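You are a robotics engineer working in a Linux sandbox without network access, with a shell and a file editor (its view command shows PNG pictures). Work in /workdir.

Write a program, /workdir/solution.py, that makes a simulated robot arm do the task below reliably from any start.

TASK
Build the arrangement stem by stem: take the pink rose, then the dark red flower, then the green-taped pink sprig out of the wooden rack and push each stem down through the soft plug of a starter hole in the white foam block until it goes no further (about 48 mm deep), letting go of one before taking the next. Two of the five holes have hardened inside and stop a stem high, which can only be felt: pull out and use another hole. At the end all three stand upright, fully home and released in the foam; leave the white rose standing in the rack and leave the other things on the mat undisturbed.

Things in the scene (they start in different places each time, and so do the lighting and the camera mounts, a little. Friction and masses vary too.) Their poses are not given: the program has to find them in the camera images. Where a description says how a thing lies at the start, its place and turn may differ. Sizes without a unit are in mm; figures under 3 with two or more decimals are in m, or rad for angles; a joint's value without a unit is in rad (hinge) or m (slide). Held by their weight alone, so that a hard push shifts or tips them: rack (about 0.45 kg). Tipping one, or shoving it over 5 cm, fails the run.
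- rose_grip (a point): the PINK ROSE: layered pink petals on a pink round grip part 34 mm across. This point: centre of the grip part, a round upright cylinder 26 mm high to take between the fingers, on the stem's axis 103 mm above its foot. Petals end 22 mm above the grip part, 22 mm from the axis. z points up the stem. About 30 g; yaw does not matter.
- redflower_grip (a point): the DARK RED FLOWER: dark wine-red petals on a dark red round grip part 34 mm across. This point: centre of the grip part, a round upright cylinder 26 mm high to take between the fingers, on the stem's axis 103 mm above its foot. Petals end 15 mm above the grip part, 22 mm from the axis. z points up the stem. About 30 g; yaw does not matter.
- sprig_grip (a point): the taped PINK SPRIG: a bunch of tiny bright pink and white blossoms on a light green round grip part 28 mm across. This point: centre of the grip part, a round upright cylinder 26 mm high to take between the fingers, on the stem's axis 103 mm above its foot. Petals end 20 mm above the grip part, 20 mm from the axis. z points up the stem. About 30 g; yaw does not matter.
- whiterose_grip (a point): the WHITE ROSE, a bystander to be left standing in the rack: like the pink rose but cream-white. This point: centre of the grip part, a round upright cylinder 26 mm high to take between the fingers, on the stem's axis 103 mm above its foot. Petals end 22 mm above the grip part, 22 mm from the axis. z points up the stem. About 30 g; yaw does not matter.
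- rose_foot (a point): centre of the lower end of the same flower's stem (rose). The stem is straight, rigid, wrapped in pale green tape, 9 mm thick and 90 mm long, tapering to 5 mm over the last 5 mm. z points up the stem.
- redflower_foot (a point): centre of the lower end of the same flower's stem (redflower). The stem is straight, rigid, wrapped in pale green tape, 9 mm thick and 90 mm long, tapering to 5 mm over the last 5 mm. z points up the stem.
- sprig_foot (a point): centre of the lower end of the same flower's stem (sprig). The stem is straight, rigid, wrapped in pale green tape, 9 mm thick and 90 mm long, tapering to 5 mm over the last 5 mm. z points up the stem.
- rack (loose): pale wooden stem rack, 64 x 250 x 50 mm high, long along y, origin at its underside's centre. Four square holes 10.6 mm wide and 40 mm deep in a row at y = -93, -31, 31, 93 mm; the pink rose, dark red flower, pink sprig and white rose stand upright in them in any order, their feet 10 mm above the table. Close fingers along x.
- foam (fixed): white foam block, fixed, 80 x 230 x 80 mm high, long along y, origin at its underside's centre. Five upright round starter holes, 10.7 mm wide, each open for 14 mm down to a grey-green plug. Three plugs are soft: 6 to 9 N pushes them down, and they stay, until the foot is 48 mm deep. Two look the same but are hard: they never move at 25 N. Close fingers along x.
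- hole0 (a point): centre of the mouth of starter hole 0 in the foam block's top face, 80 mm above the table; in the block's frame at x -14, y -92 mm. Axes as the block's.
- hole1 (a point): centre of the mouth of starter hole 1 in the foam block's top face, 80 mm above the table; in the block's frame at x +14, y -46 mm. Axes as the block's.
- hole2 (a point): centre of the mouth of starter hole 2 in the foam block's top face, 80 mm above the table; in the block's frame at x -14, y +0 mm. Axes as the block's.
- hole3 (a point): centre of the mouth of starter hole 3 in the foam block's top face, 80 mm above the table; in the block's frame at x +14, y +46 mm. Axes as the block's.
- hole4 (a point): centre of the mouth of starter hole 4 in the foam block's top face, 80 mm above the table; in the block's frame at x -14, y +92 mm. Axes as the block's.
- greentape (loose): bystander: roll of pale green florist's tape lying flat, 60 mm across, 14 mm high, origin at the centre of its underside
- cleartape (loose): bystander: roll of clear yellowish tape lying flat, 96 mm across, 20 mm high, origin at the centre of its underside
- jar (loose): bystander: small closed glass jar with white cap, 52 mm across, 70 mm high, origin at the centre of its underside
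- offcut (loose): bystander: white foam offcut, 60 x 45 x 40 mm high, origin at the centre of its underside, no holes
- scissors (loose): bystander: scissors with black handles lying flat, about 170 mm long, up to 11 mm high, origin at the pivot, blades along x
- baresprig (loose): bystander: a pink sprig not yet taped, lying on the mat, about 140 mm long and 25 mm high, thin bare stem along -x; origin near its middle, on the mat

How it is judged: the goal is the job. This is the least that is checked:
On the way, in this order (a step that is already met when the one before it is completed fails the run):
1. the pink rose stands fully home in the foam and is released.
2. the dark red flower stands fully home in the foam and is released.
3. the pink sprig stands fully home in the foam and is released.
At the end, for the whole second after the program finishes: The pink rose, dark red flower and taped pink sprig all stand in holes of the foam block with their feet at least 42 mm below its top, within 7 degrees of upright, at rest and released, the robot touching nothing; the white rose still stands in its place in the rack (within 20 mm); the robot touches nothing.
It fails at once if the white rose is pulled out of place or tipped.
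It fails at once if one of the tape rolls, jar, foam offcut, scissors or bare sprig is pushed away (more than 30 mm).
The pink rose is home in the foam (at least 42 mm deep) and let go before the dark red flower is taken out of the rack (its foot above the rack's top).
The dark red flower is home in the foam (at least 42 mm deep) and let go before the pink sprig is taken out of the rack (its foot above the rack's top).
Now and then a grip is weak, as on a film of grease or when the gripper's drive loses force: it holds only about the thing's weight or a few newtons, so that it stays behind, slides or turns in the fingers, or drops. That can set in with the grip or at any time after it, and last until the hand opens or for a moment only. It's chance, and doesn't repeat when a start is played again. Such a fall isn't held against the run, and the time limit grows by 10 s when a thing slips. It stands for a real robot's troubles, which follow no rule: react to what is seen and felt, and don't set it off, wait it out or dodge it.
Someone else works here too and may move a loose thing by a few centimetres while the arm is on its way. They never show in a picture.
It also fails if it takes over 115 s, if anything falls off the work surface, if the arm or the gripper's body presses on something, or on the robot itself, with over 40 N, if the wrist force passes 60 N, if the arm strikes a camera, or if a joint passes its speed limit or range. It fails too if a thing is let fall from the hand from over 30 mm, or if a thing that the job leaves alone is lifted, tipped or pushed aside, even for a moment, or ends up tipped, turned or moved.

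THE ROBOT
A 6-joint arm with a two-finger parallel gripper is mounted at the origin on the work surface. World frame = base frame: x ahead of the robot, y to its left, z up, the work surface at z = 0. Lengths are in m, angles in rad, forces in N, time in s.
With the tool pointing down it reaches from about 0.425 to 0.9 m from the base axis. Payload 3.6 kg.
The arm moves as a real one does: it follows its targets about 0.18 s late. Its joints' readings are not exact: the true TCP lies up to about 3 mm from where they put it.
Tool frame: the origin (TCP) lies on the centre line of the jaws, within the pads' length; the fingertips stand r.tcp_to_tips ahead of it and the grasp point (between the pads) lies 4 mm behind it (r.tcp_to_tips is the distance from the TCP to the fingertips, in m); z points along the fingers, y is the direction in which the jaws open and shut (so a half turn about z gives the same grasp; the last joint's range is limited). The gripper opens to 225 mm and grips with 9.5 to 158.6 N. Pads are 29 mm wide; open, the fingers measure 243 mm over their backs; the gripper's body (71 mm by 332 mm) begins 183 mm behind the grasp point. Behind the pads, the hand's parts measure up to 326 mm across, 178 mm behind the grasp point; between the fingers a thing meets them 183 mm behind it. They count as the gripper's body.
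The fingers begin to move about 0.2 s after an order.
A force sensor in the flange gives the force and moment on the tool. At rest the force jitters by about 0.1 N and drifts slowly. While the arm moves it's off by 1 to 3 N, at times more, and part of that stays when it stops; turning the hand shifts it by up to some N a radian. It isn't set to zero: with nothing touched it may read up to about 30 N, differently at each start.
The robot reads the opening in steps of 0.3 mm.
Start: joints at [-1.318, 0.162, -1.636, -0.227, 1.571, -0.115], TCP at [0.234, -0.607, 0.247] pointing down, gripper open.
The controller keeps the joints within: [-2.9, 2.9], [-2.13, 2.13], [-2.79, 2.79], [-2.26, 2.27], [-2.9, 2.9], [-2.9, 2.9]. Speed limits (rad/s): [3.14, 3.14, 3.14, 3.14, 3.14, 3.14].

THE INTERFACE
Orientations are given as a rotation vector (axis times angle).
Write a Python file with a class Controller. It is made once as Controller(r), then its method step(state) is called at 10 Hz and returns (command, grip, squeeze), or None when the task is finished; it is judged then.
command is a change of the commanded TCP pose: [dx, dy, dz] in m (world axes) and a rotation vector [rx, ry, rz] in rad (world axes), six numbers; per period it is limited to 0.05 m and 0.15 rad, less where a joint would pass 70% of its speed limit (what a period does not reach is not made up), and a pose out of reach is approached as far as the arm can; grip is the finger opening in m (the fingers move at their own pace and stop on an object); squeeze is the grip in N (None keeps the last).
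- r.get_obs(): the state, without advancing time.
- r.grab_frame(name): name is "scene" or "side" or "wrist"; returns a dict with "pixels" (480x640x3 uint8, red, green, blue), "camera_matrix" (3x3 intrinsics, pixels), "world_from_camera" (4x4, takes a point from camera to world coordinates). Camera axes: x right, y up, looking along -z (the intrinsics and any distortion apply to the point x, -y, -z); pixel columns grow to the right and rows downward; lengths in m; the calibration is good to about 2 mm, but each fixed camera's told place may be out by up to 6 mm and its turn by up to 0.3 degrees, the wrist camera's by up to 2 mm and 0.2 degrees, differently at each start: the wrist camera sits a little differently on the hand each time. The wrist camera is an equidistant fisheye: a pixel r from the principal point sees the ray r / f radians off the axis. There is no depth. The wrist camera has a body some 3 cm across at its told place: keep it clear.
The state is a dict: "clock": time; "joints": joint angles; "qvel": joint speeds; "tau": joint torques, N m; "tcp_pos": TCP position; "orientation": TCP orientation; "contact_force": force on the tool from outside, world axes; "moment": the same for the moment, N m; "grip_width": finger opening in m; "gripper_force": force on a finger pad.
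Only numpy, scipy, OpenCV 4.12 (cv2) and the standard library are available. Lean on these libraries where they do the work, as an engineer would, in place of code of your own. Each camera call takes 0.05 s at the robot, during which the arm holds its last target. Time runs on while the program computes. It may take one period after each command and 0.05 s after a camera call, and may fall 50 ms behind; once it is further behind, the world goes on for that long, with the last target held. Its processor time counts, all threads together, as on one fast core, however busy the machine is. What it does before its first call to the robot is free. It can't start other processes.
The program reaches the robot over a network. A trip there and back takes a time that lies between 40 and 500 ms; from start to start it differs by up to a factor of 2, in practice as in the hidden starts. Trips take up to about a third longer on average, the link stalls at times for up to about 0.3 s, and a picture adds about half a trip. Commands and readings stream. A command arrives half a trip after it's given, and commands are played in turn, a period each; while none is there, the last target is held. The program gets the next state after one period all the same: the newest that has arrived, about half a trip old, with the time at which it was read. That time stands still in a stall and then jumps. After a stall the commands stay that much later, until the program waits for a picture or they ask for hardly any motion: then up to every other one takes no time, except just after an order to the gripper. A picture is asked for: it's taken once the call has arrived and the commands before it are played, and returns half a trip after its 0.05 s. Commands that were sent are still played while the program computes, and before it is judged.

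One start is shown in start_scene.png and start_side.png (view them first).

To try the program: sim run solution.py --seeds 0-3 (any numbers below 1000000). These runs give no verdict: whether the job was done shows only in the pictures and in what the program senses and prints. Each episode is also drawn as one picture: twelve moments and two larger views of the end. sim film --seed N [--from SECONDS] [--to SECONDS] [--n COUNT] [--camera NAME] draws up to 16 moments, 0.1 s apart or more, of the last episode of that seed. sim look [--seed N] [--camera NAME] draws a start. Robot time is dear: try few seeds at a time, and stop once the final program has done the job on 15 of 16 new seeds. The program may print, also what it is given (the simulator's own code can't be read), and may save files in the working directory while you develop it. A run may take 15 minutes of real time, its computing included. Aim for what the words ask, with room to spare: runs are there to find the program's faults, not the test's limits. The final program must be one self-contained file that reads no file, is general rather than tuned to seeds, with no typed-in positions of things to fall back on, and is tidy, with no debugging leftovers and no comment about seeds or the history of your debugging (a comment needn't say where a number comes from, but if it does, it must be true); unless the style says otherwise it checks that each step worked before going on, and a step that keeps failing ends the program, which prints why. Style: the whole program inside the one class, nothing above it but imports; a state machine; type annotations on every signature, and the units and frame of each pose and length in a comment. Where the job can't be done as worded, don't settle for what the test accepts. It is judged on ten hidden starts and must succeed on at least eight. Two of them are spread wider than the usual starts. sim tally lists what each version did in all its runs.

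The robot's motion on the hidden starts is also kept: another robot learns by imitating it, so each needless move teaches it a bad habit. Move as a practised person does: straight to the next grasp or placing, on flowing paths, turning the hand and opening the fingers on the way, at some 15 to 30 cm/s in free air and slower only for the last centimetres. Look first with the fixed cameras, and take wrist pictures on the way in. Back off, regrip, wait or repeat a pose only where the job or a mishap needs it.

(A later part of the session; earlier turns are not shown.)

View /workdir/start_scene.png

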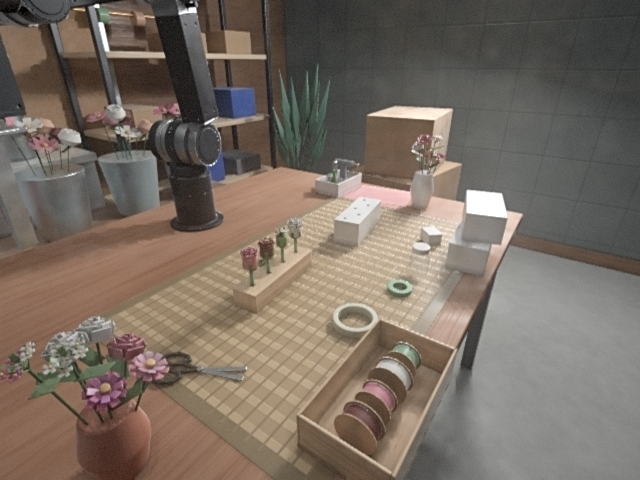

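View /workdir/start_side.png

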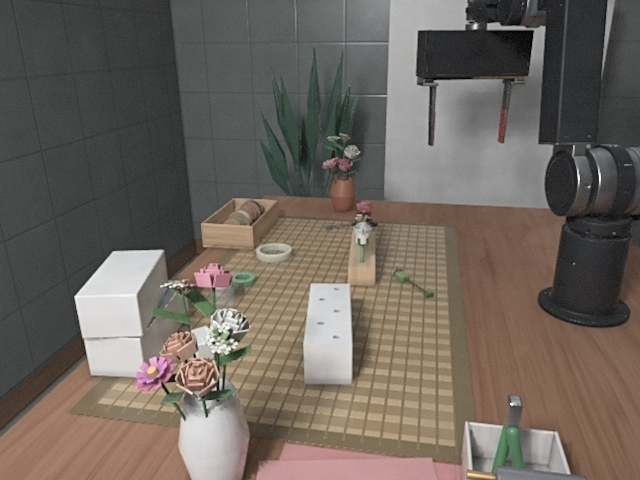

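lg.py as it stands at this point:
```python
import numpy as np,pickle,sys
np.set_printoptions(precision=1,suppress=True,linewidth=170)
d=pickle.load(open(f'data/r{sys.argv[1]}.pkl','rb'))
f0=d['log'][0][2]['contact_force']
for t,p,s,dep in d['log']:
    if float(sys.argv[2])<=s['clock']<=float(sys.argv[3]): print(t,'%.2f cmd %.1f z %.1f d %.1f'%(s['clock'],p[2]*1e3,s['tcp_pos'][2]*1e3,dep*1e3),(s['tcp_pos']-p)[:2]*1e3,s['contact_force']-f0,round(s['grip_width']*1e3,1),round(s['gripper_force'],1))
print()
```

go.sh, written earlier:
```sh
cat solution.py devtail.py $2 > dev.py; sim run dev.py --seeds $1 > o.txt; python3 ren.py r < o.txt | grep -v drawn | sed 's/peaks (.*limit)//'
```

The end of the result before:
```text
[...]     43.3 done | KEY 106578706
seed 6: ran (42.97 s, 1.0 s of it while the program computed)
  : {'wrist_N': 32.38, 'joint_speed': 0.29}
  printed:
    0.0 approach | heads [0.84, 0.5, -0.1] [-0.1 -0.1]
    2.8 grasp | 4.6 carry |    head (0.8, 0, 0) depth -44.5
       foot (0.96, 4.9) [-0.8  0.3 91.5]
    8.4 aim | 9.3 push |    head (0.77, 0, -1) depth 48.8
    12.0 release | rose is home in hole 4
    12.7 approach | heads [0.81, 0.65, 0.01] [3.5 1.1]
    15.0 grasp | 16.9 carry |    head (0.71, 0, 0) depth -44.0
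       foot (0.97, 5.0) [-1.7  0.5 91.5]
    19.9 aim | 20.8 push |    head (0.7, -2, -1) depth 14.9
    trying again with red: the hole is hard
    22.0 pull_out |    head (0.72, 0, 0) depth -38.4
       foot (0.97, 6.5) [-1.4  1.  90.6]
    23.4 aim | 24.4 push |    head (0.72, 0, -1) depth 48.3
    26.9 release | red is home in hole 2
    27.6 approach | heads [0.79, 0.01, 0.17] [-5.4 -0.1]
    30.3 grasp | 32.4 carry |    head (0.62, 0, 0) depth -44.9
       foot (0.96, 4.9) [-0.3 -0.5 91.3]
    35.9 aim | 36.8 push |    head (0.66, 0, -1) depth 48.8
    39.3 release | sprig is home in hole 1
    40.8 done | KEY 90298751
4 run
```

```bash
cd /workdir; python3 lg.py 6 4.5 6.2; python3 lg.py 6 20.7 27.8; cat > inj_drop.py <<'E'

Dev=Controller
class Controller(Dev):
    n=0;done=False
    def step(s,st):
        c=super().step(st)
        if c is None: return c
        k=int(s.w[0][2]['pixels'].sum())
        if not hasattr(s,'pick'):
            s.pick=1; s.frac=(.15,.4,.6)[k//3%3]
        if s.state=='carry' and not s.done and s.todo[0]==s.ORDER[k%3]:
            a=s.racked[s.todo[0]]; b=s._hole()
            if np.linalg.norm(s.position[:2]-a)>s.frac*np.linalg.norm(b-a): s.done=True; s.n=3; print('DROP',s.todo[0],s.frac)
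        if s.n>0:
            s.n-=1; return c[0],s.width+.004,c[2]
        if s.done and s.state=='release' and len(s.todo)>1: s.todo=s.todo[:1]
        return c
E
bash go.sh 7-9 inj_drop.py
```

```text
carry 4.59 cmd 103.1 z 101.5 d 70.0 [-0.1 -0.1] [ 0.  -0.3  1.3] 33.5 20.2
carry 4.97 cmd 106.6 z 101.4 d 70.0 [-0.1 -0.1] [-0.  -0.4  3.6] 33.5 20.0
carry 5.08 cmd 111.7 z 101.4 d 70.0 [-0.1 -0.1] [ 0.2 -0.3  3.9] 33.5 20.0
carry 5.17 cmd 119.3 z 101.4 d 70.0 [-0.1 -0.1] [ 0.2 -0.4  4. ] 33.5 20.0
carry 5.28 cmd 130.5 z 101.4 d 70.0 [-0.1 -0.1] [ 0.3 -0.5  4. ] 33.5 20.0
carry 5.38 cmd 147.2 z 102.7 d 68.7 [-0.9  0.4] [-0.   0.  -2.2] 33.5 20.0
carry 5.47 cmd 171.7 z 108.3 d 63.2 [-0.3  0. ] [ 1.  -0.5 -0.7] 33.5 20.0
carry 5.58 cmd 199.3 z 117.6 d 53.8 [ 0.8 -0.8] [ 0.7 -0.6  0. ] 33.5 20.0
carry 5.68 cmd 226.7 z 130.6 d 40.9 [ 1.7 -4.2] [-1.8  0.2 -1.1] 33.5 20.0
carry 5.78 cmd 250.4 z 145.7 d 25.8 [  3.7 -17.7] [-1.2 -0.8 -1.1] 33.5 20.0
carry 5.88 cmd 263.6 z 167.6 d 3.9 [  7.3 -41.8] [ 0.7  0.3 -1.7] 33.5 20.0
carry 5.97 cmd 266.5 z 193.1 d -21.6 [ 11.3 -68.5] [ 0.3  0.3 -0.1] 33.5 20.0
carry 6.08 cmd 266.5 z 219.3 d -47.8 [ 14.6 -91.7] [-0.9 -2.4  2.3] 33.5 20.0
carry 6.17 cmd 266.5 z 242.3 d -70.8 [  17.  -107.1] [-0.2 -3.2  1.5] 33.5 20.0

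aim 20.73 cmd 175.5 z 198.2 d -26.7 [-11.8  -1.7] [ 0.7 -1.1  1.5] 33.5 20.0
push 20.83 cmd 172.0 z 191.3 d -19.8 [-7.5 -0.1] [ 1.  -0.4  1.1] 33.5 20.0
push 20.94 cmd 168.5 z 184.9 d -13.4 [-3.7  0.5] [ 2.2 -0.7  0.2] 33.5 20.0
push 21.04 cmd 165.0 z 180.3 d -8.8 [-1.9  0.3] [ 1.3 -2.  -0.3] 33.5 20.0
push 21.14 cmd 161.5 z 176.7 d -5.2 [-1.  0.] [ 1.2 -1.1  0.1] 33.5 20.0
push 21.23 cmd 158.0 z 173.6 d -2.1 [-0.6 -0.2] [ 1.5 -0.6  0.1] 33.5 20.0
push 21.34 cmd 154.5 z 169.8 d 1.7 [-0.5 -0.4] [ 1.4 -0.7  0.5] 33.5 20.0
push 21.43 cmd 154.0 z 166.6 d 4.9 [-0.4 -0.5] [ 1.4 -0.6  0.2] 33.5 20.0
push 21.52 cmd 154.0 z 163.4 d 8.1 [-0.4 -0.5] [ 1.5 -0.5  1. ] 33.5 20.0
push 21.64 cmd 154.0 z 159.3 d 12.2 [-0.4 -0.6] [ 1.7 -0.9  0.6] 33.5 20.0
push 21.73 cmd 153.6 z 157.1 d 14.4 [ 0.2 -0.4] [-1.9 -0.7 14.3] 33.5 20.0
push 21.84 cmd 153.4 z 156.9 d 14.6 [1.3 0.1] [-3.3 -0.8 19. ] 33.5 20.0
push 21.93 cmd 157.8 z 156.8 d 14.7 [1.6 0.2] [-5.2 -0.8 22.8] 33.5 20.0
pull_out 22.04 cmd 159.8 z 156.7 d 13.9 [1.7 0.3] [-4.  -1.2 21.7] 33.5 20.0
pull_out 22.51 cmd 163.0 z 156.6 d 14.0 [1.9 0.4] [-5.4 -1.1 23.5] 33.5 20.0
pull_out 22.61 cmd 167.8 z 156.6 d 14.0 [1.9 0.3] [-5.3 -1.  23.5] 33.5 20.0
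pull_out 22.72 cmd 174.8 z 156.6 d 14.0 [2.  0.4] [-5.  -0.4 20.9] 33.5 20.0
pull_out 22.81 cmd 185.2 z 156.8 d 13.8 [1.4 0.3] [ 0.8 -0.9  8.7] 33.5 20.0
pull_out 22.91 cmd 199.2 z 158.0 d 12.6 [1.2 4.5] [ 1.3 -0.6 -2.2] 33.5 20.0
pull_out 23.01 cmd 207.6 z 164.0 d 6.6 [ 6.3 22.2] [ 1.6  0.1 -1. ] 33.5 20.0
pull_out 23.12 cmd 207.6 z 174.4 d -3.8 [11.8 38.1] [ 0.6  0.3 -1.5] 33.5 20.0
pull_out 23.21 cmd 207.1 z 185.0 d -14.4 [14.9 47.1] [ 1.7  0.5 -0.6] 33.5 20.0
pull_out 23.31 cmd 205.6 z 196.5 d -26.0 [14.3 43. ] [1.5 1.2 0.3] 33.5 20.0
aim 23.41 cmd 202.7 z 205.5 d -34.9 [14.4 30.4] [-0.2 -0.7 -2.2] 33.5 20.0
aim 23.88 cmd 194.5 z 206.9 d -36.3 [ 9.5 -3.1] [ 1.5 -0.7 -0.1] 33.5 20.0
aim 23.98 cmd 187.2 z 206.6 d -36.0 [14.5 -5.5] [ 2.4 -1.   0.1] 33.5 20.0
aim 24.08 cmd 181.8 z 205.0 d -34.4 [15.9 -7.2] [ 3.3 -0.5  1.8] 33.5 20.0
aim 24.18 cmd 177.5 z 199.6 d -29.0 [11.8 -8.1] [ 1.8 -2.2 -0.3] 33.5 20.0
aim 24.27 cmd 174.6 z 194.5 d -23.9 [ 8.5 -6.5] [ 2.1 -1.9  0.2] 33.5 20.0
push 24.38 cmd 171.1 z 188.6 d -18.0 [ 4.3 -4.2] [ 1.7 -0.7  0.5] 33.5 20.0
push 24.48 cmd 167.6 z 183.0 d -12.4 [ 1.2 -2.2] [ 1.3 -1.1 -1. ] 33.5 20.0
push 24.58 cmd 164.1 z 180.1 d -9.5 [ 0.3 -1.2] [ 1.6 -1.1  0.2] 33.5 20.0
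push 24.68 cmd 160.6 z 178.2 d -7.6 [ 0.3 -0.7] [ 1.4 -0.8  0.8] 33.5 20.0
push 24.77 cmd 157.1 z 174.4 d -3.8 [ 0.1 -0.5] [ 0.8 -1.   0.7] 33.5 20.0
push 24.87 cmd 153.6 z 170.4 d 0.2 [-0.1 -0.5] [ 1.7 -1.1 -0.2] 33.5 20.0
push 24.98 cmd 153.1 z 165.5 d 5.1 [-0.3 -0.5] [ 1.9 -1.4  0.2] 33.5 20.0
push 25.07 cmd 153.1 z 162.0 d 8.6 [-0.3 -0.5] [ 2.  -0.3  0.5] 33.5 20.0
push 25.18 cmd 153.1 z 158.0 d 12.6 [-0.4 -0.5] [ 1.7 -0.1  0.8] 33.5 20.0
push 25.27 cmd 152.4 z 155.9 d 14.7 [ 0.1 -0.4] [-0.2 -1.1  7.4] 33.5 20.0
push 25.38 cmd 148.9 z 154.5 d 16.0 [ 0.2 -0.3] [ 0.3 -1.   6.8] 33.5 20.0
push 25.48 cmd 145.4 z 154.0 d 16.5 [ 0.1 -0.3] [ 0.1 -0.8  6.9] 33.5 20.0
push 25.58 cmd 141.9 z 153.7 d 16.9 [ 0.1 -0.3] [-0.3 -0.9  7. ] 33.5 20.0
push 25.68 cmd 138.4 z 152.6 d 18.0 [ 0.3 -0.3] [-0.4 -1.1  7.7] 33.5 20.0
push 25.77 cmd 134.9 z 150.3 d 20.3 [ 0.3 -0.3] [-0.3 -1.   8. ] 33.5 20.0
push 25.88 cmd 131.4 z 147.1 d 23.5 [ 0.3 -0.3] [-0.4 -1.3  7.6] 33.5 20.0
push 25.98 cmd 127.9 z 143.7 d 26.9 [ 0.3 -0.3] [-0.3 -1.4  7.9] 33.5 20.0
push 26.07 cmd 124.4 z 140.2 d 30.4 [ 0.3 -0.3] [-0.6 -1.4  7.7] 33.5 20.0
push 26.18 cmd 120.9 z 136.4 d 34.2 [ 0.3 -0.3] [ 0.  -1.3  7.1] 33.5 20.0
push 26.28 cmd 120.1 z 132.9 d 37.7 [ 0.3 -0.3] [-0.3 -1.5  7.6] 33.5 20.0
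push 26.38 cmd 120.1 z 129.4 d 41.2 [ 0.3 -0.3] [-0.7 -0.7  7.1] 33.5 20.0
push 26.47 cmd 120.1 z 126.5 d 44.1 [ 0.3 -0.3] [-0.5 -0.8  7.5] 33.5 20.0
push 26.57 cmd 119.7 z 123.2 d 47.4 [ 0.2 -0.3] [ 0.2 -1.   7. ] 33.5 20.0
push 26.68 cmd 119.2 z 122.7 d 47.9 [1.  0.4] [-7.4 -1.1 24.2] 33.5 20.0
push 26.78 cmd 123.5 z 122.5 d 48.1 [1.3 0.7] [-7.6 -1.2 25.8] 33.5 20.0
release 26.87 cmd 123.5 z 122.4 d 48.2 [1.4 0.6] [-7.5 -0.3 24.9] 33.5 20.1
release 27.33 cmd 123.5 z 122.3 d 48.3 [1.6 1.1] [-6.8 -2.1 26.2] 33.5 20.0
release 27.44 cmd 123.5 z 122.3 d 48.3 [1.6 1.1] [-7.  -2.2 26.2] 33.5 20.0
release 27.53 cmd 123.5 z 122.3 d 48.3 [1.6 1.1] [-6.9 -2.2 26.1] 33.5 20.0
approach 27.63 cmd 127.7 z 122.2 d 48.4 [1.5 1. ] [ 3.3 -0.5  3.7] 36.6 0.0
approach 27.73 cmd 139.1 z 121.9 d 48.7 [1.  0.9] [ 1.1 -0.8 -0.2] 48.2 0.0

seed 7: ran (58.98 s, 1.22 s of it while the program computed)
  : {'wrist_N': 26.44, 'joint_speed': 0.49}
  printed:
    0.0 approach | heads [0.81, 0.49, -0.11] [-7.3  2.4]
    3.8 grasp | 5.9 carry |    head (0.84, 0, 0) depth -40.9
       foot (0.95, 4.8) [-0.8 -0.8 91.5]
    8.3 aim | 9.4 push |    head (0.82, 0, -1) depth 49.1
    12.7 release | rose is home in hole 4
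    13.7 approach | heads [0.8, 0.63, 0.01] [1.6 0.8]
    15.6 grasp | 17.6 carry | DROP red 0.4
    trying again with red: it slips out of the fingers
    20.1 search |    stray (np.float64(-0.55), array([633.4, 153. ,  20.1]), array([42.9, 89.4, 13.4]))
       stray (np.float64(-0.65), array([634. , 152.1,  17.7]), array([43.8, 89.2, 11.2]))
    23.8 pick_up | 28.1 lay_down | 37.8 carry |    head (0.81, 0, 0) depth -41.4
       foot (0.96, 12.2) [64.  -0.7 78.3]
    41.0 aim | 42.0 push |    head (0.8, 0, -1) depth 15.4
    trying again with red: the hole is hard
    46.5 pull_out |    head (0.78, 0, -1) depth -41.4
       foot (0.96, 11.8) [64.  -0.5 76.4]
    48.3 aim | 49.3 push |    head (0.61, 2, 0) depth 48.5
    54.9 release | red is home in hole 2
    56.5 done | KEY 93358912
seed 8: ran (53.99 s, 1.08 s of it while the program computed)
  : {'wrist_N': 29.6, 'joint_speed': 0.46}
  printed:
    0.0 approach | heads [0.83, 0.49, -0.11] [-0.7 -3.2]
    2.8 grasp | 5.0 carry | DROP rose 0.15
    trying again with rose: it slips out of the fingers
    7.6 search |    stray (np.float64(-0.67), array([ 465.1, -116.3,   18.7]), array([14.2, 98.1, 13.1]))
       stray (np.float64(-0.77), array([ 464.6, -115.8,   19. ]), array([13.7, 98.1, 13.8]))
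    10.4 pick_up | 14.9 lay_down | 24.8 carry |    head (0.35, 0, 0) depth -42.2
       foot (0.96, 13.9) [63.7 -1.  79. ]
    28.7 aim | 29.9 push |    head (0.35, 0, 0) depth 15.1
    trying again with rose: the hole is hard
    34.6 pull_out |    head (0.35, 0, 0) depth -37.0
       foot (0.96, 14.5) [63.3  0.7 77.8]
    36.1 aim | 37.1 push |    head (0.35, 0, 0) depth 14.4
    trying again with rose: the hole is hard
    41.3 pull_out |    head (0.35, 0, 0) depth -35.9
       foot (0.96, 13.4) [63.1  1.5 77.5]
    42.9 aim | 43.9 push |    head (0.65, 2, 0) depth 48.2
    49.6 release | rose is home in hole 2
    51.3 done | KEY 102206070
seed 9: ran (73.37 s, 1.38 s of it while the program computed)
  : {'wrist_N': 58.1, 'joint_speed': 0.36}
  printed:
    0.0 approach | heads [0.54, 0.43, -0.06] [ 3.7 -8.3]
    3.7 grasp | 5.8 carry |    head (0.9, 0, 0) depth -42.5
       foot (0.96, 6.7) [-0.1  0.  91.5]
    9.2 aim | 10.3 push |    head (0.88, -2, -1) depth 14.6
    trying again with rose: the hole is hard
    11.6 pull_out |    head (0.89, 0, 0) depth -36.6
       foot (0.96, 6.8) [-0.3  0.3 90.8]
    13.1 aim | 14.2 push |    head (0.84, 2, 1) depth 48.3
    16.9 release | rose is home in hole 3
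    17.9 approach | heads [0.71, 0.53, 0.11] [-5.3 -2. ]
    19.5 grasp | 21.6 carry |    head (0.92, 0, 0) depth -39.6
       foot (0.97, 6.6) [-1.3  0.7 91.4]
    23.8 aim | 24.9 push |    head (0.9, -4, -1) depth 49.2
    27.7 release | red is home in hole 2
    28.7 approach | heads [0.7, 0.04, 0.16] [9.  3.3]
    30.8 grasp | 32.9 carry | DROP sprig 0.4
    trying again with sprig: it slips out of the fingers
    35.6 search |    stray (np.float64(-0.56), array([607.4,  30.1,  26.7]), array([-25.8,  78.7, -56. ]))
       stray (np.float64(-0.64), array([607.3,  28.2,  25.4]), array([-25.5,  76.6, -59. ]))
    38.6 pick_up | 42.9 lay_down | 53.5 carry |    head (0.47, 0, -1) depth -37.8
       foot (0.75, 5.7) [66.8 -0.5 76.4]
    56.9 aim | 57.9 push |    head (0.6, 0, -1) depth 25.8
    trying again with sprig: it slides in the fingers when pushed
    63.1 regrip |    head (0.57, -2, 0) depth 21.1
    64.5 push |    head (0.46, -2, -1) depth 58.1
    69.0 release | sprig is home in hole 1
    70.7 done | KEY 68415305
3 run
```

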